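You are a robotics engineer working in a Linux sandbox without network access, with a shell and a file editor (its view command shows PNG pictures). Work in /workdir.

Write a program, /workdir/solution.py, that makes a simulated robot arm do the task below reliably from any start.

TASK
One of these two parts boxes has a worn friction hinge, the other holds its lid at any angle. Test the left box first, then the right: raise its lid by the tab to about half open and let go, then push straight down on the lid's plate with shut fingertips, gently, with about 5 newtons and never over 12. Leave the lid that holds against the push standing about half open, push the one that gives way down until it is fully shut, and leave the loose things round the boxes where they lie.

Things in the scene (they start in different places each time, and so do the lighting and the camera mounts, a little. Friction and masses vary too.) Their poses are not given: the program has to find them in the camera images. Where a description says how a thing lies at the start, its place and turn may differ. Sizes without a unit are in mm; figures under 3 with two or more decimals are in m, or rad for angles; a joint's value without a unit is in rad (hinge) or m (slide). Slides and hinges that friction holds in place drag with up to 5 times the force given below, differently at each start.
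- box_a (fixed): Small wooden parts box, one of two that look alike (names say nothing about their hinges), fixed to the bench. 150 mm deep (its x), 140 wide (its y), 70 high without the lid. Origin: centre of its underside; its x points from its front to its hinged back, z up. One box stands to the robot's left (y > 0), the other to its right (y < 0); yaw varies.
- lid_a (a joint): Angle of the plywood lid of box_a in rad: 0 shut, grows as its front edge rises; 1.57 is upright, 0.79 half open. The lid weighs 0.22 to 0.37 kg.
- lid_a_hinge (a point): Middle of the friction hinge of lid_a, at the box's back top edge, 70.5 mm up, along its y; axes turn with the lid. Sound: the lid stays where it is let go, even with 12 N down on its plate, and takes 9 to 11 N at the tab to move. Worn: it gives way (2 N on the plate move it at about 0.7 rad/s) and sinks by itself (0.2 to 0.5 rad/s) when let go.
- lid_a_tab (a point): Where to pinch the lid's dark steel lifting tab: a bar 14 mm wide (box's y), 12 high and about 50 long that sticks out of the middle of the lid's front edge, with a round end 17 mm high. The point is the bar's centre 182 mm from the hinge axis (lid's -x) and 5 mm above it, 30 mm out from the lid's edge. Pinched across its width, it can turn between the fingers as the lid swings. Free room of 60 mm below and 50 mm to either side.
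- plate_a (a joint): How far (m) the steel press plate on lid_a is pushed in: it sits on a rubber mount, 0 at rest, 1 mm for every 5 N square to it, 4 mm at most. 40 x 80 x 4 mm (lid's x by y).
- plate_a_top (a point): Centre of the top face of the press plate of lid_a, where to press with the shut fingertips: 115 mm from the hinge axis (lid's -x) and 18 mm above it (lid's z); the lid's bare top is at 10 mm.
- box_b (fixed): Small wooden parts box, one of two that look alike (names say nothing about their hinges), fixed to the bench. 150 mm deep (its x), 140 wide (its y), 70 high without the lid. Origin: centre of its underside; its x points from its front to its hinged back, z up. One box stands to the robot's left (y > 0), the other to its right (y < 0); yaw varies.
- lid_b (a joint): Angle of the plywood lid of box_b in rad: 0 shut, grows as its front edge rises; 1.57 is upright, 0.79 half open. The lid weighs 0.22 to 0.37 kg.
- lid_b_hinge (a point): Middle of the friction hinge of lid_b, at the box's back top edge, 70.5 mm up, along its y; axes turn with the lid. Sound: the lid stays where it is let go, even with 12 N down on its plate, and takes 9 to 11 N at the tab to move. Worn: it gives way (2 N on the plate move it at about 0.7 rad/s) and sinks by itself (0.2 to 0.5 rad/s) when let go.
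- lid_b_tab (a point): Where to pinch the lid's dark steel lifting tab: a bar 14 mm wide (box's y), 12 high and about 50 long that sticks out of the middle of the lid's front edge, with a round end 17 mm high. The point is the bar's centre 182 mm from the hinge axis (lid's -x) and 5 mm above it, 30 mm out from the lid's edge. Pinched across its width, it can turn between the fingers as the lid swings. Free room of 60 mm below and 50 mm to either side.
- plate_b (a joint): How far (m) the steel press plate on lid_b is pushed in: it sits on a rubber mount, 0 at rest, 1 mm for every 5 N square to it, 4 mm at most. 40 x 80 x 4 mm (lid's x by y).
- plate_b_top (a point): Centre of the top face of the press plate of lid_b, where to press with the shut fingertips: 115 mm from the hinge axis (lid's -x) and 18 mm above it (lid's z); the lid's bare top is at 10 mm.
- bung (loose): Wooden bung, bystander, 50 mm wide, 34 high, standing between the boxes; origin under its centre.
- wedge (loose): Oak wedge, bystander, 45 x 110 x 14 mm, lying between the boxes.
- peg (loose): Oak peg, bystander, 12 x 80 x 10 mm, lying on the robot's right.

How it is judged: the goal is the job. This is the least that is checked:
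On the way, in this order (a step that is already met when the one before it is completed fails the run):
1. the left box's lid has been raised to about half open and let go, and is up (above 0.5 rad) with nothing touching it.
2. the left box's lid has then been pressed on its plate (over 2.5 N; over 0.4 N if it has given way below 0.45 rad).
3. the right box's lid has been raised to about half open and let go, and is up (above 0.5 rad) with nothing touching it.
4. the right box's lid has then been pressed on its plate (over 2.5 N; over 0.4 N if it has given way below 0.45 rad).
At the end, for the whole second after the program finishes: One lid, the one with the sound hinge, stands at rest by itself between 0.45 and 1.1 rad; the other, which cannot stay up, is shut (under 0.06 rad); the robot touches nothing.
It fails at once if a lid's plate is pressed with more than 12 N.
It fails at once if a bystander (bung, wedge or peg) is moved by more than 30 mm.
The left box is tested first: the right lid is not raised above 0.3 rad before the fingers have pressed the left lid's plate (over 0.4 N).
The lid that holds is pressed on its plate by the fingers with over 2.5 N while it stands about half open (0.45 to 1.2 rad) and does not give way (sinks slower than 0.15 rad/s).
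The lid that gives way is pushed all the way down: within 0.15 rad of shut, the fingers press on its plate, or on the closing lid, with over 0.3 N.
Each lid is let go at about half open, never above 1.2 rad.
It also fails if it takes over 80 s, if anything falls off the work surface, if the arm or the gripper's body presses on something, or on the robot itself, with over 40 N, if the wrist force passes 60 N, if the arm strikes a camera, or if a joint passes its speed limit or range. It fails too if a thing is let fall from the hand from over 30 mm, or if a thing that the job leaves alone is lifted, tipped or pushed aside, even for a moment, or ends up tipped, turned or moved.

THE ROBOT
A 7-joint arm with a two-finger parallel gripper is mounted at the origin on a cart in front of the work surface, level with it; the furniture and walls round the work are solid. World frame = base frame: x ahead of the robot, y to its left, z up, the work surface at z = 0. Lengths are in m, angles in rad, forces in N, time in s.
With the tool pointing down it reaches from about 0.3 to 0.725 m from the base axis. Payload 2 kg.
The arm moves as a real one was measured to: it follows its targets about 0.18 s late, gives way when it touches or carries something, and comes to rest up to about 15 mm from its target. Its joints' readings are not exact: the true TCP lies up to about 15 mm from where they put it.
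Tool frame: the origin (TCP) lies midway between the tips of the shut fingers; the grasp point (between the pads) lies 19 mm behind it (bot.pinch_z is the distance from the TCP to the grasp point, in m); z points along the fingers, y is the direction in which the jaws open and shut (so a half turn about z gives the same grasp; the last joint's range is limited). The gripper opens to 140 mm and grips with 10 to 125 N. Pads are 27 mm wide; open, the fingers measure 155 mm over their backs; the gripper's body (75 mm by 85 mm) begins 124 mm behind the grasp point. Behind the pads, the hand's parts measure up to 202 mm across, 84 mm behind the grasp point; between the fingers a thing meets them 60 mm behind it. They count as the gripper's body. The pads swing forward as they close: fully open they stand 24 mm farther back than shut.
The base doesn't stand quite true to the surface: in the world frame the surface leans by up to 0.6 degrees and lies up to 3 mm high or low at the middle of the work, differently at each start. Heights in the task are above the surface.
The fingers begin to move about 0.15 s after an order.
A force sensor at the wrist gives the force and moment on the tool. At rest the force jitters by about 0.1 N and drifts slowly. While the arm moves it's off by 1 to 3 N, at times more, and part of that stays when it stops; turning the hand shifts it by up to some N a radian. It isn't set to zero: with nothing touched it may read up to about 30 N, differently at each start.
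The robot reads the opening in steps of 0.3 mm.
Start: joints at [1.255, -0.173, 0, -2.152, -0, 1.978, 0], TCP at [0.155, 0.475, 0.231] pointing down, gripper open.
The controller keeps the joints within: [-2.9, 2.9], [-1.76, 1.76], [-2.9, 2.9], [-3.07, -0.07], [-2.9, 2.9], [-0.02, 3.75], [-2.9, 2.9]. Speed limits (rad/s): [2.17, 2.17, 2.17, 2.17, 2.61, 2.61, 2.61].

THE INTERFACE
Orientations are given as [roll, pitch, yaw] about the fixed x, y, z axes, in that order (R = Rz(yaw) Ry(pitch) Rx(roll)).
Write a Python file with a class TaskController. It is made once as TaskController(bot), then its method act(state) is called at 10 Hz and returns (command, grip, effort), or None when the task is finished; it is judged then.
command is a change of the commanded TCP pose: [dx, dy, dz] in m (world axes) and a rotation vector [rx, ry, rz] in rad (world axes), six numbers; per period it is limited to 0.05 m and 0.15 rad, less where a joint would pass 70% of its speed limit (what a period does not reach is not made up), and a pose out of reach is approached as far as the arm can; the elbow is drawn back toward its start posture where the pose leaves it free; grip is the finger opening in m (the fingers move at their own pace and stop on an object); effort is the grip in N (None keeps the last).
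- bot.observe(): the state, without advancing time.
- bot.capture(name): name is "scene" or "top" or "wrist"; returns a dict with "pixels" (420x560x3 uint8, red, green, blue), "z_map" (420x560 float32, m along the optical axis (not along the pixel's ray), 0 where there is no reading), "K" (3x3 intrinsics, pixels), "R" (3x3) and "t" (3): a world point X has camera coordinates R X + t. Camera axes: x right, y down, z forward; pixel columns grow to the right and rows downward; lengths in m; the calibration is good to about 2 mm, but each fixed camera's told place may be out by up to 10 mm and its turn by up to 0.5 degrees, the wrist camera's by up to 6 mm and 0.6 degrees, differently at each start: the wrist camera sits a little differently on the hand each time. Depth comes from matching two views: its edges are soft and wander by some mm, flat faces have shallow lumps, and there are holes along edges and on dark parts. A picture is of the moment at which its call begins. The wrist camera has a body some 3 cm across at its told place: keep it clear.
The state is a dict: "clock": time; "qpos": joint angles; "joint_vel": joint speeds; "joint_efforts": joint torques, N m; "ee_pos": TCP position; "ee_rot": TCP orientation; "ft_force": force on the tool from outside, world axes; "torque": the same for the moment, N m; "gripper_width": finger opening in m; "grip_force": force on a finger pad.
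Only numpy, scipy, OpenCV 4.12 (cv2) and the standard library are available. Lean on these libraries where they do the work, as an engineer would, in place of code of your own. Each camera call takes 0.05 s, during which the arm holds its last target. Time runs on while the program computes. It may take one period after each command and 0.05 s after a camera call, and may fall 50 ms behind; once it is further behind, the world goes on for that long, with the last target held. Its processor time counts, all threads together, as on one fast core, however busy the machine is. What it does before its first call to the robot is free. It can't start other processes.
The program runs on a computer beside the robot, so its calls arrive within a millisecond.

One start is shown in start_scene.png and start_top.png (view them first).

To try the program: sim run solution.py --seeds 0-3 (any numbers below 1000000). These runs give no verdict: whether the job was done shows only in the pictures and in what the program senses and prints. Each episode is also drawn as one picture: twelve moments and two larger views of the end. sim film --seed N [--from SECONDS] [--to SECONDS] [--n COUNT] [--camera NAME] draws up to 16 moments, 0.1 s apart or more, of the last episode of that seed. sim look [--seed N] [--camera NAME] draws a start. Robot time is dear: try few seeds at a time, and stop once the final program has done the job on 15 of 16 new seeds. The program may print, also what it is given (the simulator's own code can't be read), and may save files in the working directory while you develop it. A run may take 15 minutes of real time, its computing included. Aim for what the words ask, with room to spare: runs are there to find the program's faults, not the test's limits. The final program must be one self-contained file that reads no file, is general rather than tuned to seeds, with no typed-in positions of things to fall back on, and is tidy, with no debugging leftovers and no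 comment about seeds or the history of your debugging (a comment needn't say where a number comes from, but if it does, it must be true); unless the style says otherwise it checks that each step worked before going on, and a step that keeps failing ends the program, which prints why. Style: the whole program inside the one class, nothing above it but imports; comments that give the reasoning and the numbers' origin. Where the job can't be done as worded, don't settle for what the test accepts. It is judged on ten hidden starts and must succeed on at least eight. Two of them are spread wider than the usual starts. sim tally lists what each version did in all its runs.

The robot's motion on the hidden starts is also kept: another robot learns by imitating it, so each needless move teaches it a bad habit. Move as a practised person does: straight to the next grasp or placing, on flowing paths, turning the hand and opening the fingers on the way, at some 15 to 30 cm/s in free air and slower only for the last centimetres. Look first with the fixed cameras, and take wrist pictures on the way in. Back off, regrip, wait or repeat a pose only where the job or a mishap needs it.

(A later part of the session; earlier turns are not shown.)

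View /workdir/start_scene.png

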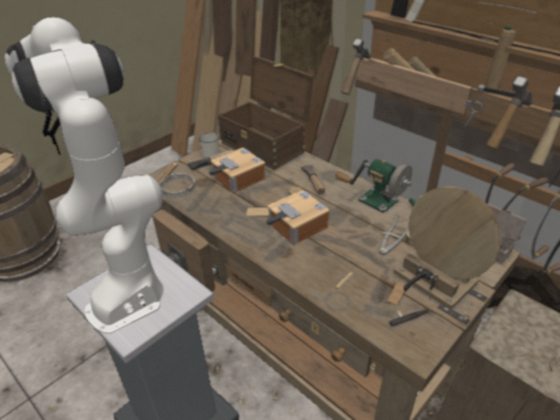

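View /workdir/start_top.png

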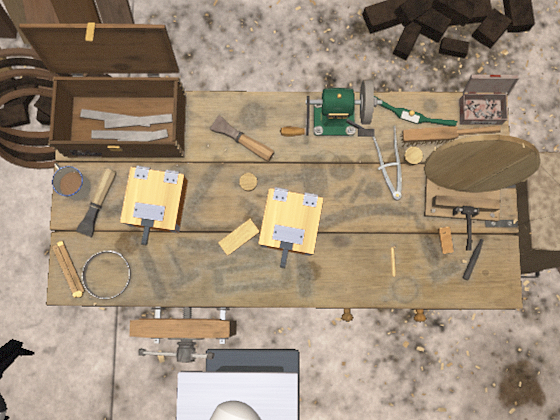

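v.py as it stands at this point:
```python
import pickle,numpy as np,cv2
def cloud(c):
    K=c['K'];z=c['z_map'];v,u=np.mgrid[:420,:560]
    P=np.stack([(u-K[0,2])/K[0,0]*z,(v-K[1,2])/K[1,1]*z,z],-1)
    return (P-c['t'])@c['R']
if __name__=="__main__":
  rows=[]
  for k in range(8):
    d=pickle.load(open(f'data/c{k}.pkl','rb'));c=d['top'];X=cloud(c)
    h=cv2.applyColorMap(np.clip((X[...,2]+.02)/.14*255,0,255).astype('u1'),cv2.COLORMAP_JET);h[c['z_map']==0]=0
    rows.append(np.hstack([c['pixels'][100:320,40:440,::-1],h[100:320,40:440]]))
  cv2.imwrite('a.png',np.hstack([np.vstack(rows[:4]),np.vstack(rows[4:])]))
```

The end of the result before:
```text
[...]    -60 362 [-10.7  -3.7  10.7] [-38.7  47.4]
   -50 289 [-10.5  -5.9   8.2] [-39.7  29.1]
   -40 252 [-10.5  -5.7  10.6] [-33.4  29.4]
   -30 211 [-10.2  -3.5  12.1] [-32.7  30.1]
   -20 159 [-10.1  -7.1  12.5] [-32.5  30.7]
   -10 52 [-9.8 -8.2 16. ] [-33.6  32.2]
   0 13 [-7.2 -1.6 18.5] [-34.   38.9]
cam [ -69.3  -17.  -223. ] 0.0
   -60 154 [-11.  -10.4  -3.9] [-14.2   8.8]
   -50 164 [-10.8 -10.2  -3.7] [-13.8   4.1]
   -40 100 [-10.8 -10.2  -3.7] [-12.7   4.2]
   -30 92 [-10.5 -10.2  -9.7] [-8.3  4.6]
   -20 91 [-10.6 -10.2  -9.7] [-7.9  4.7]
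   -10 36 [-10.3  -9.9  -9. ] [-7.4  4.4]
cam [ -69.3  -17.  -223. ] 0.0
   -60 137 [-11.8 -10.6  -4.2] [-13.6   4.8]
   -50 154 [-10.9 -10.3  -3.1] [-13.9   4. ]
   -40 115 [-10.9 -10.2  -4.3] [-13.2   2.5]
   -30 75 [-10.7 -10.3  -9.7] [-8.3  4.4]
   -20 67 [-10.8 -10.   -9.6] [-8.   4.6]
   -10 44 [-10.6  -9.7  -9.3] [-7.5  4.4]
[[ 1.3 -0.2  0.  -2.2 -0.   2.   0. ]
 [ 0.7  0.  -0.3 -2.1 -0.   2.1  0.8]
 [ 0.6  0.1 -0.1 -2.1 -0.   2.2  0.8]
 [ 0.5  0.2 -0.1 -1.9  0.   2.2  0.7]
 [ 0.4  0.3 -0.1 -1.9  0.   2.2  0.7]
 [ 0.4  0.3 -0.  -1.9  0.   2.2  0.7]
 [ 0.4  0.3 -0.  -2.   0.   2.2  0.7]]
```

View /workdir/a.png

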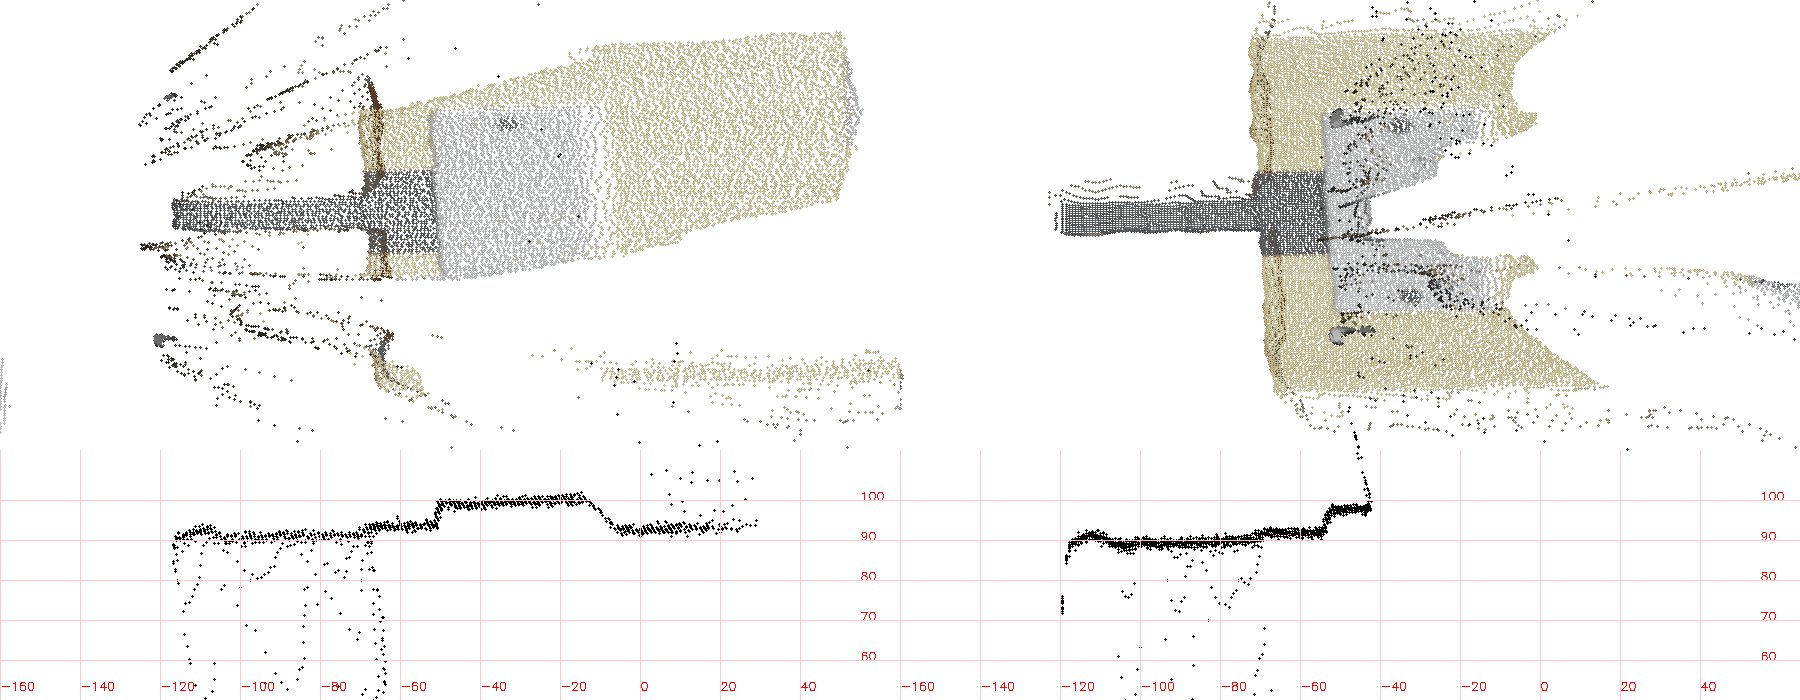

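```bash
cd /workdir; cat > l3.py <<'E'
import pickle,numpy as np,cv2
from v import cloud
from scipy.spatial.transform import Rotation as Ro
np.set_printoptions(precision=1,suppress=True,linewidth=200)
out=[]
for k in range(8):
    d=pickle.load(open(f'data/c{k}.pkl','rb'));s=d['st'];c=d['wrist']
    X=cloud(c);ok=c['z_map']>0;R=Ro.from_euler('xyz',s['ee_rot']).as_matrix()
    T=(X-s['ee_pos'])@R*1e3
    dark=cv2.erode((c['pixels'].max(2)<40).astype('u1'),np.ones((3,3)))>0
    f=ok&dark&(T[...,2]<0)&(T[...,2]>-65)&(abs(T[...,0])<30)&(abs(T[...,1])<95)
    r=[]
    for sg in(-1,1):
        P=T[f&(T[...,1]*sg>0)]
        r+=[np.percentile(P[:,0],[10,90]),np.median(P[:,1]),np.percentile(P[:,2],97)]
    print(k,*[np.round(x,1) for x in r], c['pixels'][f].max(1).mean())
    a=np.hstack([c['pixels'][220:290,100:170],c['pixels'][220:290,355:425]])[...,::-1]
    out.append(cv2.resize((255*(a/255)**.6).astype('u1'),None,fx=5,fy=5,interpolation=0))
cv2.imwrite('a.png',np.hstack([np.vstack(out[:4]),np.vstack(out[4:])]))
E
python3 l3.py
```

View /workdir/a.png

```text
0 [-14.2   6. ] -70.1 -34.4 [-13.5   7.4] 69.9 -31.0 16.439962031324157
1 [-10.8   9.8] -71.9 -30.6 [-9.8 11. ] 68.6 -30.3 14.290293453724605
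2 [-9.5 10.9] -71.2 -30.9 [-9.3 11.4] 69.2 -25.3 11.420419081587161
Traceback (most recent call last):
  File "/workdir/l3.py", line 15, in <module>
    r+=[np.percentile(P[:,0],[10,90]),np.median(P[:,1]),np.percentile(P[:,2],97)]
        ~~~~~~~~~~~~~^^^^^^^^^^^^^^^^
IndexError: index -1 is out of bounds for axis 0 with size 0
```

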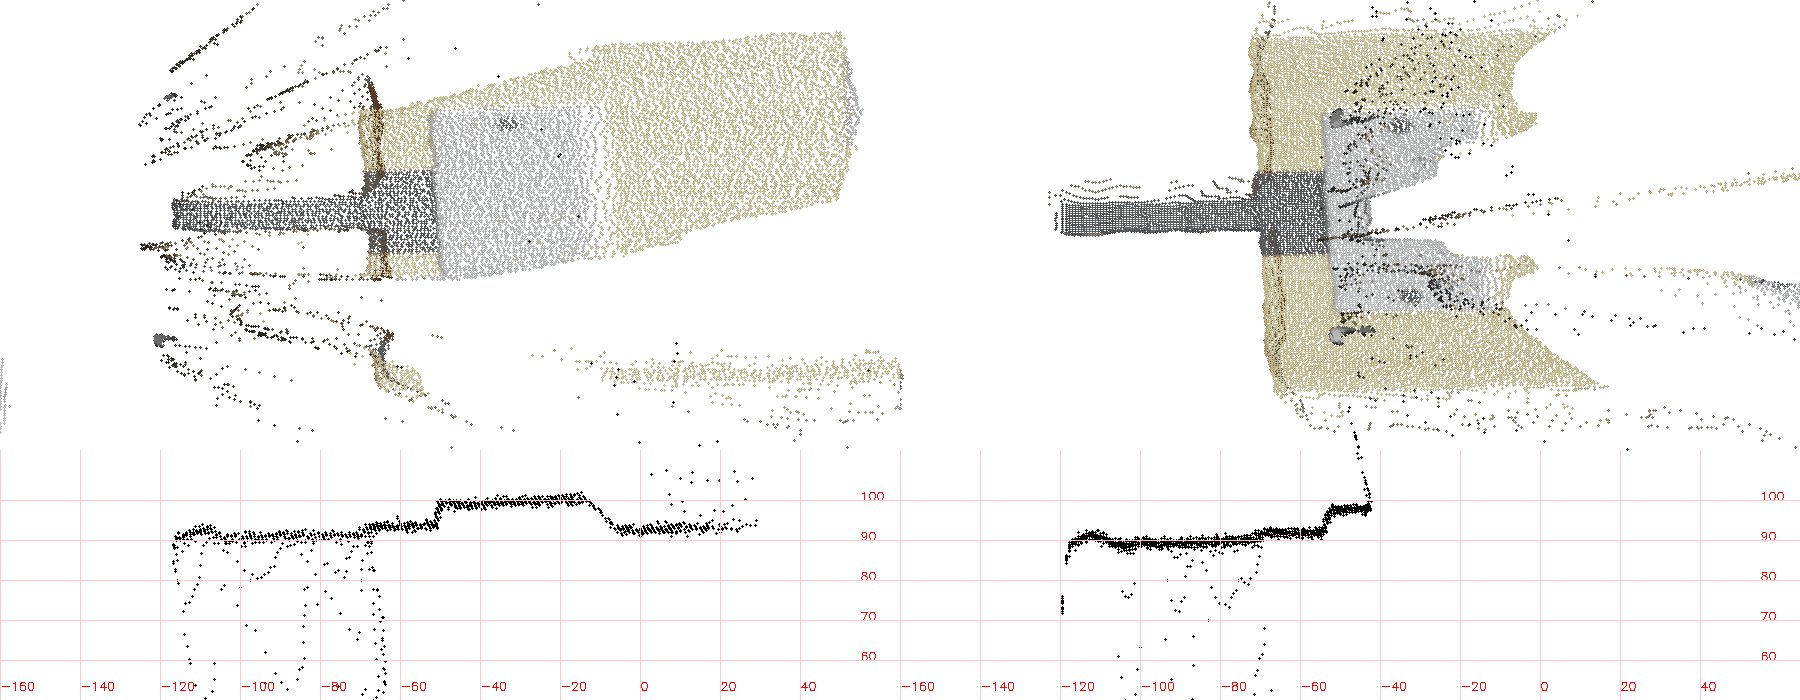

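```bash
cd /workdir; sed -i 's/^        r+=/        if len(P): r+=/' l3.py; cat >> l3.py <<'E'
o=[]
for k in range(8):
    c=pickle.load(open(f'data/c{k}.pkl','rb'))['wrist']
    h=cv2.applyColorMap(np.clip((c['z_map']-.1)/.2*255,0,255).astype('u1'),cv2.COLORMAP_JET);h[c['z_map']==0]=255
    o.append(np.hstack([c['pixels'][200:,:,::-1],h[200:]]))
cv2.imwrite('b.png',np.hstack([np.vstack(o[:4]),np.vstack(o[4:])]))
E
python3 l3.py
```

View /workdir/b.png

```text
0 [-14.2   6. ] -70.1 -34.4 [-13.5   7.4] 69.9 -31.0 16.439962031324157
1 [-10.8   9.8] -71.9 -30.6 [-9.8 11. ] 68.6 -30.3 14.290293453724605
2 [-9.5 10.9] -71.2 -30.9 [-9.3 11.4] 69.2 -25.3 11.420419081587161
3 [-10.4  10.9] 74.4 -28.8 13.48972099853157
4 [-13.3   6.7] -69.0 -31.0 [-12.1   9. ] 72.0 -29.2 10.70481640438722
5 [-18.   2.] -71.2 -30.1 [-18.7   2.3] 68.2 -27.4 13.372345445965077
6 [-13.2   6.9] -71.9 -35.6 [-12.4   8.8] 68.5 -32.4 13.726847521047707
7 [2.  6.3] -70.5 -58.2 [-13.9   6. ] 70.5 -24.9 23.202730375426622
```

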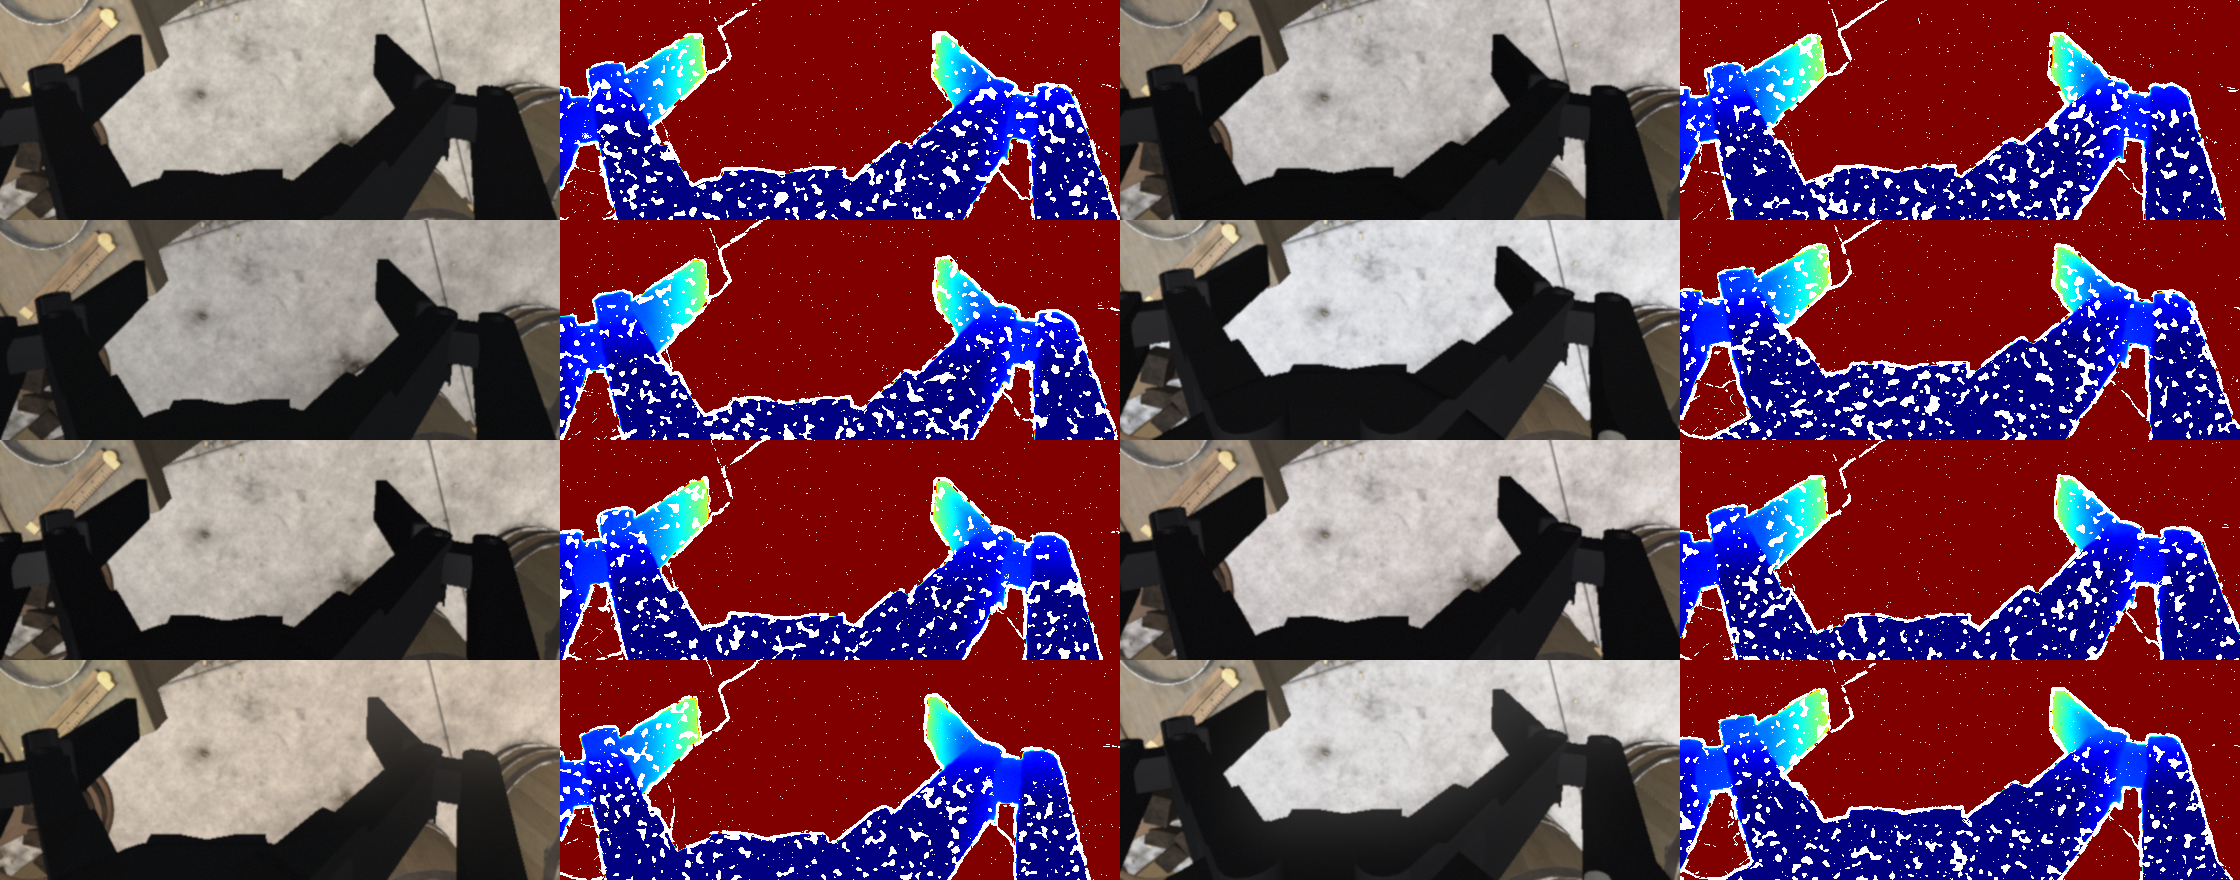

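```bash
cd /workdir; cat > l3.py <<'E'
import pickle,numpy as np,cv2
from v import cloud
from scipy.spatial.transform import Rotation as Ro
np.set_printoptions(precision=1,suppress=True,linewidth=200)
A=[]
log,pics=pickle.load(open('data/p1.pkl','rb'))
for k in range(9):
    if k<8: d=pickle.load(open(f'data/c{k}.pkl','rb'));s=d['st'];c=d['wrist']
    else: s,c=pics[0]
    X=cloud(c);ok=c['z_map']>0;R=Ro.from_euler('xyz',s['ee_rot']).as_matrix()
    T=((X-s['ee_pos'])@R*1e3)[ok]; eye=(-c['R'].T@c['t']-s['ee_pos'])@R*1e3
    r=[]
    for sg in(-1,1):
        P=T[(T[:,2]<-5)&(T[:,2]>-70)&(abs(T[:,0])<30)&(abs(T[:,1]-70*sg)<15)]
        y=np.median(P[:,1]); P=P[abs(P[:,1]-y)<4]
        Q=eye+(P-eye)*((y-eye[1])/(P[:,1]-eye[1]))[:,None]
        m=Q[:,2]>-55
        r+=[np.percentile(Q[m,0],[10,90]).mean(),y,np.percentile(Q[:,2],97),np.percentile(P[:,2],95)]
    print(k,np.array(r));A.append(r)
print(np.mean(A[:8],0))
E
python3 l3.py
```

```text
0 [ -3.  -70.2 -31.5 -32.8  -2.1  70.  -30.4 -31.6]
1 [  0.2 -72.  -29.  -30.4   1.4  68.7 -29.9 -30.9]
2 [  1.6 -71.3 -27.1 -29.    2.1  69.2 -26.1 -27. ]
3 [ -1.4 -66.  -29.6 -29.3   1.4  74.4 -27.4 -28.6]
4 [ -2.4 -69.  -28.8 -29.4   0.1  72.1 -26.7 -28.9]
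5 [ -7.  -71.3 -27.2 -27.2  -7.7  68.2 -27.  -28.6]
6 [ -1.8 -71.9 -30.9 -33.2  -0.8  68.6 -31.2 -32.4]
7 [ -4.5 -70.6 -23.9 -25.4  -2.9  70.5 -23.5 -25.4]
8 [ -0.3 -72.  -29.2 -30.5   1.6  68.6 -29.5 -31.5]
[ -2.3 -70.3 -28.5 -29.6  -1.1  70.2 -27.8 -29.2]
```

```bash
cd /workdir; cat > solution.py <<'E'
import cv2
import numpy as np
from scipy.spatial.transform import Rotation


class TaskController:
    """Tests the hinges of two parts boxes, left then right.

    For each box: pinch the tab, swing the lid half open, let go, and push down on the plate
    with shut fingertips. A lid that holds is left standing; one that gives way is pushed shut.

    The job is one generator that yields a command per control period. Places on a lid are
    given as (r, h): r from the hinge axis toward the tab, h above the lid's underside.
    """

    class Failure(Exception):
        """A step could not be done; the text says why."""

    UP = np.array([0.0, 0.0, 1.0])

    # The box (m), from the task's description; TAB_END was measured with the wrist camera.
    HINGE_HEIGHT = 0.0705
    LID_LENGTH, LID_HALF_WIDTH, LID_TOP = 0.152, 0.070, 0.010
    TAB_END, TAB_HALF_WIDTH, TAB_MIDDLE = 0.202, 0.007, 0.005
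    PLATE_TOP = 0.018

    # The hand on the lid (m). Pinching a little beyond the tab's nominal 182 mm, and nearer the
    # tips than the grasp point, keeps the pads' corners clear of the lid's edge at half open.
    PINCH_R, PINCH_DEPTH = 0.185, 0.013
    OPENING = 0.046             # 16 mm to spare on each side of the 14 mm tab
    GRIP_EFFORT = 40.0          # N: carries the 11 N of a sound hinge, yet lets the tab turn
    PAD_HALF_WIDTH = 0.0135     # a sloping plate is met by the edge of the 27 mm pads
    PRESS_R = 0.119             # just uphill of the plate's centre, as any slip is downhill

    HALF_OPEN = 0.80            # rad
    PRESS_FORCE = 5.0           # N
    CREEP = 0.02                # m/s at which anything solid is met

    # The arm, as measured in trial moves.
    PERIOD = 0.1
    LAG = 0.27                  # s from a command until the arm is there, the period included
    STIFFNESS = 650.0           # N/m at the fingertips

    def __init__(self, bot):
        self.bot = bot
        self.state = None
        self.grip = 0.14
        self.job = self.run()

    def act(self, state):
        self.state = state
        try:
            return next(self.job, None)
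        except self.Failure as why:
            print(f"Stopped: {why}")
            return None

    # ------------------------------------------------------------------ the job

    def run(self):
        self.ref = np.array(self.state["ee_pos"], float)    # where the TCP is meant to be
        self.yaw = float(self.state["ee_rot"][2])
        self.trim = np.zeros(3)                             # added to ref against joint friction
        self.sent = self.ref.copy()                         # the arm's commanded position
        self.trail = [(self.now(), self.ref)]
        self.forces = []

        boxes = self.find_boxes()
        self.camera_error = self.calibrate_wrist_camera()
        rise = 0.0
        for box in boxes:
            yield from self.raise_lid(box, rise)
            yield from self.let_go(box)
            yield from self.push_plate(box)
            print(f"{box['name']} lid {'holds' if box['holds'] else 'gave way and is shut'}"
                  f" ({box['angle']:.2f} rad)")
            rise = 0.13     # leave upward, so that the way on passes over a standing tab

        start = self.ref
        yield from self.glide(lambda u: start + 0.06 * u * self.UP, braking=0.4)
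        yield from self.settle(self.ref)
        if boxes[0]["holds"] == boxes[1]["holds"]:
            raise self.Failure("both lids behaved alike, but exactly one hinge should be worn")

    def raise_lid(self, box, rise):
        """Pinch the tab and swing the lid half open; after a miss or a slip, look and try again."""
        for _ in range(3):
            if (yield from self.reach_tab(box, rise)) and (yield from self.pinch()) \
                    and (yield from self.swing_up(box)):
                return
            print(f"{box['name']} lid: missed or lost the tab")
            yield from self.back_off(box)
            rise = 0.0
        raise self.Failure(f"could not raise the {box['name']} lid in three tries")

    def reach_tab(self, box, rise):
        """One curve that ends straight down round the tab, corrected by pictures on the way."""
        start, start_yaw = self.ref, self.yaw
        goal = self.pinch_point(box, box["angle"])
        across = (goal - start) * [1, 1, 0]
        distance = np.linalg.norm(across)
        lead_out = start + (rise * self.UP if rise else across / 2)
        lead_in = np.clip(distance, 0.03, 0.18) * self.UP
        self.grip = self.OPENING

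        seen = box["angle"] > 0         # a standing lid was located while it was shut
        look_at = [] if seen else [0.20, 0.14, 0.09]    # m from the goal
        yaw = box["yaw"]
        for u in self.glide_steps(lambda u: self.bezier(start, lead_out, goal + lead_in, goal, u)):
            if look_at and np.linalg.norm(self.state["ee_pos"] - goal) < look_at[0]:
                look_at.pop(0)
                seen |= self.locate_shut_lid(box, self.wrist_picture(), step=0.001)
            # New estimates are blended in, so that the path does not jump.
            goal = goal + 0.5 * (self.pinch_point(box, box["angle"]) - goal)
            yaw += 0.5 * (box["yaw"] - yaw)
            yield self.command(self.bezier(start, lead_out, goal + lead_in, goal, u),
                               start_yaw + (yaw - start_yaw) * self.ease(u / 0.75))
            if not seen and not look_at:
                return False
        return (yield from self.settle(self.pinch_point(box, box["angle"])))

    def pinch(self):
        """Shut the fingers and check that the tab is between them."""
        # The sensor's offset changes as the hand turns; from here to the push it does not turn.
        self.force_zero = np.median(self.forces[-5:], axis=0)
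        self.grip = 0.0
        for _ in range(10):
            yield self.command(self.ref, trim=False)
            if self.has_tab() and self.state["grip_force"] > self.GRIP_EFFORT / 2:
                return True
        return False

    def swing_up(self, box):
        """Carry the tab along its arc with the hand upright; the tab turns between the pads."""
        first = box["angle"]
        pull = 0.0

        def arc(u):
            return self.pinch_point(box, first + u * (self.HALF_OPEN - first))

        for u in self.glide_steps(arc, speed=0.16, braking=0.4):
            # The soft arm trails by force / stiffness, so it is led by that much.
            normal = self.lid_normal(box, self.held_angle(box))
            pull += 0.3 * (max(0.0, -self.force() @ normal) - pull)
            lead = pull / self.STIFFNESS / self.PINCH_R
            yield self.command(self.pinch_point(box, first + u * (self.HALF_OPEN - first + lead)),
                               trim=False)
            if not self.has_tab() or np.linalg.norm(self.force()) > 45.0:
                return False
        for _ in range(10):
            # The lid still rises for the 0.15 s that the fingers take to start opening.
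            if self.held_angle(box) > self.HALF_OPEN - 0.06:
                break
            yield self.command(self.ref, trim=False)
        return self.has_tab() and self.held_angle(box) > 0.65

    def back_off(self, box):
        """Let go, rise clear of the tab, and see where the lid comes to rest."""
        self.grip = self.OPENING
        self.ref = np.array(self.state["ee_pos"], float)
        for _ in range(3):
            yield self.command(self.ref, trim=False)
        start = self.ref
        yield from self.glide(lambda u: start + 0.06 * u * self.UP, braking=0.4)
        last = np.inf
        for _ in range(15):
            angle = self.measure_angle(box) or 0.0
            if last - angle < 0.02:
                break
            last = angle
            for _ in range(3):
                yield self.command(self.ref)
        box["angle"] = angle if angle > 0.08 else 0.0

    def let_go(self, box):
        """Open, hop off the tab to above the plate and shut the fingers, watching the lid.

        A worn lid can be down in 1.6 s, so the hand heads for where the plate is going to be.
        """
        self.grip = self.OPENING
        yield self.command(self.ref, trim=False)
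        box.update(angle=max(self.held_angle(box), self.HALF_OPEN), rate=0.0, time=self.now())
        sightings = []
        velocity = np.zeros(3)
        for step in range(30):
            if step >= 1:
                self.watch_lid(box, sightings)
            if step >= 1 and self.tip_height_over_lid(box) > 0.012:
                self.grip = 0.0     # the tips are above the tab, and cannot catch it again
            angle = self.expected_angle(box, self.LAG)
            offset = self.press_point(box, angle) - self.ref
            gap = np.linalg.norm(offset[:2])
            if self.grip == 0.0 and gap < 0.012 and len(sightings) >= 2:
                return
            # The height kept over the plate shrinks with the gap, more steeply than the lid.
            offset[2] += 0.008 + min(1.5 * gap, 0.045 * np.sin(angle))
            wanted = self.limit(4.5 * offset, 0.18)
            velocity += self.limit(wanted - velocity, 0.08)
            yield self.command(self.ref + velocity * self.elapsed(), trim=step >= 3)
        raise self.Failure(f"lost sight of the {box['name']} lid after letting go")

    def push_plate(self, box):
        """Push down until 5 N are borne: by the hinge, or by the box under the shut lid."""
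        gives = box["rate"] > 0
        speed, borne = 0.05, 0.0
        for _ in range(80):
            dt = self.elapsed()
            angle = self.expected_angle(box, self.LAG)
            stop = self.press_point(box, 0.0 if gives else angle)
            if not gives and self.state["ee_pos"][2] < stop[2] - 0.012:
                gives = True
                continue
            force = self.force()
            push = np.linalg.norm(force) if force[2] > 1.0 else 0.0
            room = self.ref[2] - stop[2]

            # A worn lid resists 0.13 m/s with under 5 N. Near the stop the hand slows to a creep.
            speed = min(np.clip(5.0 * (room - 0.002), self.CREEP, 0.13), speed + 0.06)
            if room < 0.004 or push > 1.5 * self.PRESS_FORCE:
                # Count in the force still to come from travel that the arm has not yet made.
                pending = self.past_ref(0.15)[2] - self.ref[2] if push else 0.0
                lack = self.PRESS_FORCE - push - self.STIFFNESS * pending
                speed = np.clip(0.5 * lack / self.STIFFNESS / self.PERIOD, -0.05, speed)
            height = self.ref[2] - speed * dt

            # On a lid that gives way the tips follow the plate's arc; otherwise they go straight.
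            if gives:
                angle = min(angle, self.press_angle(box, height))
            target = self.ref + 0.6 * (self.press_point(box, angle) - self.ref)
            target[2] = height
            yield self.command(target, trim=not push and room > 0.0)

            borne = borne + dt if room < 0.004 and push > 0.85 * self.PRESS_FORCE else 0.0
            if borne >= 0.5:
                break
        else:
            raise self.Failure(f"the push on the {box['name']} lid's plate never met 5 N")

        angle = self.measure_angle(box)
        if angle is None:
            angle = self.press_angle(box, self.state["ee_pos"][2])
        box.update(angle=angle, holds=angle > 0.45)
        if not (angle < 0.06 or 0.45 < angle < 1.1):
            raise self.Failure(f"the {box['name']} lid is stuck at {angle:.2f} rad")

    # ------------------------------------------------------------------ lid geometry

    def lid_normal(self, box, angle):
        return np.sin(angle) * self.heading(box["yaw"]) + np.cos(angle) * self.UP

    def lid_point(self, box, angle, r, h):
        outward = np.sin(angle) * self.UP - np.cos(angle) * self.heading(box["yaw"])
        return box["hinge"] + r * outward + h * self.lid_normal(box, angle)

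    def pinch_point(self, box, angle):
        """TCP position that has the tab between the pads."""
        return (self.lid_point(box, angle, self.PINCH_R, self.TAB_MIDDLE)
                - self.PINCH_DEPTH * self.UP)

    def press_point(self, box, angle):
        """TCP position at which the fingertips' edge touches the plate."""
        return (self.lid_point(box, angle, self.PRESS_R, self.PLATE_TOP)
                + self.PAD_HALF_WIDTH * self.heading(box["yaw"]))

    def press_angle(self, box, height):
        """Lid angle at which the pressed spot is at this height."""
        sine = (height - box["hinge"][2]) / np.hypot(self.PRESS_R, self.PLATE_TOP)
        return max(0.0, np.arcsin(np.clip(sine, 0, 1)) - np.arctan2(self.PLATE_TOP, self.PRESS_R))

    def held_angle(self, box):
        """Lid angle, from where the hand that holds the tab is."""
        arm = self.state["ee_pos"] + self.PINCH_DEPTH * self.UP - box["hinge"]
        return (np.arctan2(arm[2], -arm @ self.heading(box["yaw"]))
                - np.arctan2(self.TAB_MIDDLE, self.PINCH_R))

    def expected_angle(self, box, ahead=0.0):
        return max(0.0, box["angle"] - box["rate"] * (self.now() + ahead - box["time"]))

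    def tip_height_over_lid(self, box):
        """The h of the fingertips' edge that is nearest to the lid."""
        edge = self.state["ee_pos"] - self.PAD_HALF_WIDTH * self.heading(box["yaw"])
        return (edge - box["hinge"]) @ self.lid_normal(box, self.expected_angle(box))

    # ------------------------------------------------------------------ seeing
    # Only depth is used: colours change with the lighting, and glare whitens even the fingers.

    def find_boxes(self):
        """Both shut boxes from the top camera, the left one first."""
        for _ in range(3):
            shot = self.bot.capture("top")
            boxes = [box for box in self.box_candidates(shot)
                     if self.locate_shut_lid(box, shot, step=0.002)]
            if len(boxes) == 2:
                boxes.sort(key=lambda box: -box["hinge"][1])
                boxes[0]["name"], boxes[1]["name"] = "left", "right"
                return boxes
        raise self.Failure(f"the top camera shows {len(boxes)} boxes, not two")

    def box_candidates(self, shot):
        """Lid-sized plateaus at lid height within the arm's reach, each turned by its tab."""
        rows, cols = np.indices(shot["z_map"].shape)
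        points, valid = self.unproject(shot, cols, rows)
        valid &= (points[..., 0] > 0.25) & (np.hypot(points[..., 0], points[..., 1]) < 0.95)

        bench = points[valid & (abs(points[..., 2]) < 0.04)][::9]
        design = np.c_[bench[:, :2], np.ones(len(bench))]
        inliers = np.ones(len(bench), bool)
        for tolerance in (0.015, 0.008, 0.005, 0.005):
            plane = np.linalg.lstsq(design[inliers], bench[inliers, 2], rcond=None)[0]
            inliers = abs(design @ plane - bench[:, 2]) < tolerance
        height = points[..., 2] - points[..., :2] @ plane[:2] - plane[2]

        raised = valid & (height > 0.055) & (height < 0.11)
        mask = cv2.morphologyEx(raised.astype(np.uint8), cv2.MORPH_CLOSE, np.ones((3, 3), np.uint8))
        # 15 pixels are about 40 mm: this takes off the tabs and anything thin that touches a lid.
        mask = cv2.morphologyEx(mask, cv2.MORPH_OPEN,
                                cv2.getStructuringElement(cv2.MORPH_ELLIPSE, (15, 15)))
        count, labels = cv2.connectedComponents(mask)
        high = points[valid & (height > 0.04) & (height < 0.11)][:, :2]
        for label in range(1, count):
            top = points[raised & (labels == label)][:, :2].astype(np.float32)
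            centre, sides, degrees = cv2.minAreaRect(top)
            if min(sides) < 0.12 or max(sides) > 0.19:
                continue

            def tab_points(yaw):
                x = (high - centre) @ self.heading(yaw)[:2] + self.LID_LENGTH / 2
                y = (high - centre) @ self.heading(yaw + np.pi / 2)[:2]
                return np.sum((x < -0.012) & (x > -0.05) & (abs(y) < 0.018))

            yaws = (np.radians(degrees) + np.arange(4) * np.pi / 2 + np.pi) % (2 * np.pi) - np.pi
            yaw = max(yaws, key=tab_points)
            middle = np.array([*centre, plane @ [*centre, 1.0] + self.HINGE_HEIGHT])
            yield {"hinge": middle + self.heading(yaw) * self.LID_LENGTH / 2, "yaw": yaw,
                   "angle": 0.0}

    def locate_shut_lid(self, box, shot, step):
        """Match the outline of lid and tab to a picture; update the box if the match is good."""
        search = round(0.04 / step)     # covers the cameras' and the arm's errors together
        x, y = np.meshgrid(np.arange(-0.27, 0.06, step), np.arange(-0.13, 0.13, step))
        along, side = self.heading(box["yaw"]), self.heading(box["yaw"] + np.pi / 2)
        grid = box["hinge"] + self.LID_TOP * self.UP + x[..., None] * along + y[..., None] * side

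        # The bench gives the height of the lid's plane in this picture.
        seen, valid = self.surface_at(shot, grid[::4, ::4])
        bench = seen[..., 2][valid & (abs(seen[..., 2] - box["hinge"][2] + self.HINGE_HEIGHT) < 0.035)]
        if bench.size < 100:
            return False
        grid[..., 2] = level = np.median(bench) + self.HINGE_HEIGHT + self.LID_TOP

        # Each cell of that plane is solid (+1), seen through (-1) or hidden by the fingers (0).
        seen, valid = self.surface_at(shot, grid)
        relief = seen[..., 2] - level
        evidence = np.where(valid & (relief < 0.014), np.where(relief > -0.01, 1, -1), 0)
        evidence = evidence.astype(np.float32)

        inner = np.s_[search:-search, search:-search]
        pivot = -self.LID_LENGTH    # turning about the tab's root keeps turn and shift apart
        best = None
        for turn in np.arange(-0.09, 0.091, 0.015):
            r = -(np.cos(turn) * (x[inner] - pivot) + np.sin(turn) * y[inner] + pivot)
            w = abs(np.cos(turn) * y[inner] - np.sin(turn) * (x[inner] - pivot))
            lid = (r > 0) & (r < self.LID_LENGTH) & (w < self.LID_HALF_WIDTH)
            tab = (r >= self.LID_LENGTH) & (r < self.TAB_END) & (w < self.TAB_HALF_WIDTH)
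            scores = cv2.matchTemplate(evidence, (lid | tab).astype(np.float32), cv2.TM_CCORR)
            _, score, _, (col, row) = cv2.minMaxLoc(scores)
            if best is None or score > best[0]:
                best = score, turn, col, row, tab
        _, turn, col, row, tab = best
        window = np.s_[row:row + tab.shape[0], col:col + tab.shape[1]]
        on_tab = evidence[window][tab] > 0
        # The top camera's depth blurs much of the thin tab away; the wrist camera's does not.
        if on_tab.mean() < (0.75 if step < 0.002 else 0.1):
            return False

        root = (box["hinge"] + (pivot + (col - search) * step) * along
                + (row - search) * step * side)
        box["yaw"] += turn
        box["hinge"] = root - pivot * self.heading(box["yaw"])
        box["hinge"][2] = level - self.LID_TOP
        return True

    def measure_angle(self, box):
        """The lid angle that best explains a wrist picture, or None if the lid is not in it."""
        shot = self.wrist_picture()
        r, w = (a.ravel() for a in np.meshgrid(np.arange(0.05, 0.148, 0.006),
                                               np.arange(-0.06, 0.061, 0.008)))
        h = np.where((abs(r - 0.115) < 0.02) & (abs(w) < 0.04), self.PLATE_TOP, self.LID_TOP)
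        side = w[:, None] * self.heading(box["yaw"] + np.pi / 2)
        angles = np.arange(-0.04, 1.15, 0.01)
        model = np.array([self.lid_point(box, a, r[:, None], h[:, None]) + side for a in angles])
        normals = np.array([self.lid_normal(box, a) for a in angles])
        seen, valid = self.surface_at(shot, model)
        off = np.einsum("apk,ak->ap", seen - model, normals)
        # Points on the lid's face speak for an angle; seeing through the face speaks against it.
        score = (valid * (np.exp(-(off / 0.004) ** 2) - 0.5 * (off < -0.01))).sum(axis=1)
        return max(0.0, angles[score.argmax()]) if score.max() > 15 else None

    def watch_lid(self, box, sightings):
        """Add a sighting of the released lid, and fit its angle and sinking rate."""
        time = self.now()
        angle = self.measure_angle(box)
        if angle is None:
            return
        sightings.append((time, angle))
        box.update(angle=angle, time=time)
        if len(sightings) >= 2:
            times, angles = np.transpose(sightings[-4:])
            rate = -np.polyfit(times - time, angles, 1)[0]
            box["rate"] = rate if rate > 0.12 else 0.0      # a worn lid sinks at 0.2 or more

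    def calibrate_wrist_camera(self):
        """The wrist camera's error in tool axes, from where it sees the wide-open pads."""
        shot = self.bot.capture("wrist")
        rows, cols = np.nonzero((shot["z_map"] > 0) & (shot["z_map"] < 0.3))
        rotation, tcp = self.tool_pose()
        points = (self.unproject(shot, cols, rows)[0] - tcp) @ rotation
        eye = (-shot["R"].T @ shot["t"] - tcp) @ rotation
        half = self.state["gripper_width"] / 2
        errors = []
        for pad_y in (-half, half):
            pad = points[(abs(points[:, 0]) < 0.03) & (abs(points[:, 1] - pad_y) < 0.015)
                         & (points[:, 2] > -0.07) & (points[:, 2] < -0.005)]
            if len(pad) < 100:
                continue
            y = np.median(pad[:, 1])
            pad = pad[abs(pad[:, 1] - y) < 0.004]
            # Cutting the rays with the pad's face gives a sharper outline than the depth does.
            pad = eye + (pad - eye) * ((y - eye[1]) / (pad[:, 1] - eye[1]))[:, None]
            x = np.percentile(pad[pad[:, 2] > -0.055, 0], [10, 90]).mean()
            # -2 mm and -28 mm are about what these two measures average over several mountings.
            errors.append([x + 0.002, y - pad_y, np.percentile(pad[:, 2], 97) + 0.028])
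        if not errors:
            raise self.Failure("the wrist camera does not show the fingers")
        return np.mean(errors, axis=0)

    def wrist_picture(self):
        rotation, _ = self.tool_pose()
        shot = dict(self.bot.capture("wrist"))
        shot["t"] = shot["t"] + shot["R"] @ rotation @ self.camera_error
        return shot

    def surface_at(self, shot, points):
        """The surface points that a picture shows in the directions of the given points."""
        pixels = (points @ shot["R"].T + shot["t"]) @ shot["K"].T
        cols, rows = (np.rint(pixels[..., i] / pixels[..., 2]).astype(int) for i in (0, 1))
        height, width = shot["z_map"].shape
        inside = (cols >= 0) & (cols < width) & (rows >= 0) & (rows < height)
        seen, valid = self.unproject(shot, cols * inside, rows * inside)
        return seen, valid & inside

    @staticmethod
    def unproject(shot, cols, rows):
        depth = shot["z_map"][rows, cols]
        rays = np.stack([cols * depth, rows * depth, depth], axis=-1) @ np.linalg.inv(shot["K"]).T
        return (rays - shot["t"]) @ shot["R"], depth > 0

    # ------------------------------------------------------------------ moving and feeling

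    def command(self, target, yaw=None, trim=True):
        """The command for this period. Trim is learnt only while the hand touches nothing."""
        if trim:
            # Joint friction leaves the arm some mm off; compare it with where it should be by now.
            miss = self.past_ref(self.LAG, self.state["clock"]) - self.state["ee_pos"]
            self.trim = self.limit(self.trim + 0.2 * self.limit(miss, 0.008), 0.02)
        turn = 0.0 if yaw is None else np.clip(yaw - self.yaw, -0.15, 0.15)
        move = self.limit(target + self.trim - self.sent, 0.05)
        self.ref, self.sent, self.yaw = np.array(target), self.sent + move, self.yaw + turn
        self.trail = self.trail[-10:] + [(self.now(), self.ref)]
        self.forces = self.forces[-10:] + [self.state["ft_force"]]
        return np.r_[move, 0.0, 0.0, turn], self.grip, self.GRIP_EFFORT

    def glide_steps(self, path, speed=0.28, braking=0.15):
        """Values of u, one per period, that run along path(u) with a soft start and a softer end."""
        us = np.linspace(0, 1, 60)
        points = np.array([path(u) for u in us])
        lengths = np.r_[0, np.cumsum(np.linalg.norm(np.diff(points, axis=0), axis=1))]
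        done, now = 0.0, 0.0
        while done < lengths[-1]:
            dt = self.elapsed()
            stopping = np.sqrt(2 * braking * (lengths[-1] - done) + (braking * dt) ** 2) - braking * dt
            now = min(speed, now + 0.6 * dt, max(stopping, self.CREEP))
            done += now * dt
            yield np.interp(done, lengths, us)

    def glide(self, path, **profile):
        for u in self.glide_steps(path, **profile):
            yield self.command(path(u))

    def settle(self, target):
        """Let the lagging arm arrive; 4 mm is well within what the pads and the tab allow."""
        for _ in range(15):
            if np.linalg.norm(self.state["ee_pos"] - target) < 0.004:
                return True
            yield self.command(target)
        return False

    def past_ref(self, ago, now=None):
        times, refs = zip(*self.trail)
        time = (self.now() if now is None else now) - ago
        return np.array([np.interp(time, times, axis) for axis in np.transpose(refs)])

    def now(self):
        return self.bot.observe()["clock"]

    def elapsed(self):
        """Time since the last command: a period, or more where a picture was taken."""
        return np.clip(self.now() - self.trail[-1][0], self.PERIOD, 1.5 * self.PERIOD)

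    def tool_pose(self):
        state = self.bot.observe()
        return Rotation.from_euler("xyz", state["ee_rot"]).as_matrix(), state["ee_pos"]

    def force(self):
        return self.state["ft_force"] - self.force_zero

    def has_tab(self):
        return abs(self.state["gripper_width"] - 2 * self.TAB_HALF_WIDTH) < 0.005

    @staticmethod
    def heading(yaw):
        return np.array([np.cos(yaw), np.sin(yaw), 0.0])

    @staticmethod
    def limit(vector, length):
        return vector * min(1.0, length / max(np.linalg.norm(vector), 1e-9))

    @staticmethod
    def ease(u):
        u = min(u, 1.0)
        return u * u * (3 - 2 * u)

    @staticmethod
    def bezier(a, b, c, d, u):
        return (1 - u) ** 3 * a + 3 * u * (1 - u) * ((1 - u) * b + u * c) + u ** 3 * d
E
cat > t1.py <<'E'
import pickle,numpy as np,time,copy,cv2
cv2.setNumThreads(1)
from solution import TaskController as T
np.set_printoptions(precision=4,suppress=True,linewidth=200)
class B:
    def capture(s,n): return s.d[n]
    def observe(s): return s.d['st']
b=B();c=T(b)
for k in [0,2,3,4,5,6,7,1]:
    b.d=pickle.load(open(f'data/c{k}.pkl','rb'));c.state=b.d['st'];t=time.process_time()
    y0=[round(x['yaw'],3) for x in c.box_candidates(b.d['top'])];t=time.process_time()
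    bx=c.find_boxes();t1=time.process_time();c.camera_error=c.calibrate_wrist_camera()
    print(k,y0,[(x['hinge'],round(x['yaw'],3)) for x in bx],c.camera_error,t1-t,time.process_time()-t1)
log,pics=pickle.load(open('data/p1.pkl','rb'))
for s,p in pics[1:]:
    b.d={'st':s,'wrist':p};x=copy.deepcopy(bx[0]);t=time.process_time()
    ok=c.locate_shut_lid(x,c.wrist_picture(),.001);t1=time.process_time()
    print(ok,x['hinge'],c.lid_point(x,0,.185,.018),x['yaw'],c.measure_angle(x),t1-t,time.process_time()-t1)
E
OMP_NUM_THREADS=1 OPENBLAS_NUM_THREADS=1 python3 t1.py
```

```text
0 [np.float64(-0.039), np.float64(-0.502)] [(array([0.5895, 0.089 , 0.0804]), np.float64(-0.472)), (array([ 0.6804, -0.127 ,  0.0815]), np.float64(-0.069))] [-0.0006 -0.0001 -0.003 ] 0.04790189699999997 0.0031887130000000097
2 [np.float64(-0.246), np.float64(-0.683)] [(array([0.6798, 0.1018, 0.0835]), np.float64(-0.276)), (array([ 0.5621, -0.297 ,  0.079 ]), np.float64(-0.683))] [ 0.0039 -0.001   0.0014] 0.04213587200000002 0.002654052000000018
3 [np.float64(0.083), np.float64(-0.429)] [(array([0.657 , 0.1478, 0.0672]), np.float64(-0.429)), (array([ 0.6901, -0.1361,  0.0645]), np.float64(0.098))] [ 0.002   0.0042 -0.0005] 0.04290407299999999 0.0026107019999999648
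4 [np.float64(-0.119), np.float64(0.168)] [(array([0.6068, 0.2264, 0.0749]), np.float64(0.153)), (array([ 0.6298, -0.2576,  0.0711]), np.float64(-0.149))] [0.0009 0.0015 0.0003] 0.04378330399999997 0.0027214920000000475
5 [np.float64(-0.074), np.float64(-0.088)] [(array([0.6234, 0.0555, 0.0651]), np.float64(-0.073)), (array([ 0.694 , -0.1699,  0.0614]), np.float64(-0.044))] [-0.0053 -0.0015  0.0009] 0.042753822 0.00287478200000002
6 [np.float64(0.295), np.float64(0.225)] [(array([0.6348, 0.1876, 0.0732]), np.float64(0.31)), (array([ 0.6229, -0.1375,  0.0743]), np.float64(0.27))] [ 0.0007 -0.0017 -0.0031] 0.042104983000000096 0.002845221999999925
7 [np.float64(-0.553), np.float64(0.176)] [(array([0.6676, 0.0835, 0.0621]), np.float64(-0.568)), (array([ 0.6564, -0.1404,  0.0615]), np.float64(0.191))] [-0.0017 -0.      0.0043] 0.041966393000000046 0.0029100720000000413
1 [np.float64(-0.372), np.float64(0.116)] [(array([0.6693, 0.1685, 0.0817]), np.float64(-0.417)), (array([ 0.6617, -0.2313,  0.0777]), np.float64(0.116))] [ 0.0028 -0.0017 -0.0015] 0.042341562000000055 0.0026410929999999277
True [0.6731 0.1675 0.0779] [0.5017 0.2372 0.0959] -0.38657115950668997 0.8300000000000002 0.037118728999999906 0.0049869430000000214
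True [0.6731 0.165  0.0775] [0.5028 0.2373 0.0955] -0.4015711595066899 0.8500000000000001 0.03386341599999998 0.004885322999999997
True [0.6721 0.1701 0.0773] [0.5007 0.2398 0.0953] -0.38657115950668997 0.030000000000000006 0.034000795999999944 0.004849854000000042
True [0.6726 0.1638 0.0761] [0.5035 0.2386 0.0941] -0.41657115950668994 0.9000000000000001 0.035370577000000014 0.005025713999999959
True [0.6717 0.1667 0.0758] [0.5014 0.239  0.0938] -0.4015711595066899 0.8700000000000001 0.03516949699999994 0.004902314000000185
```

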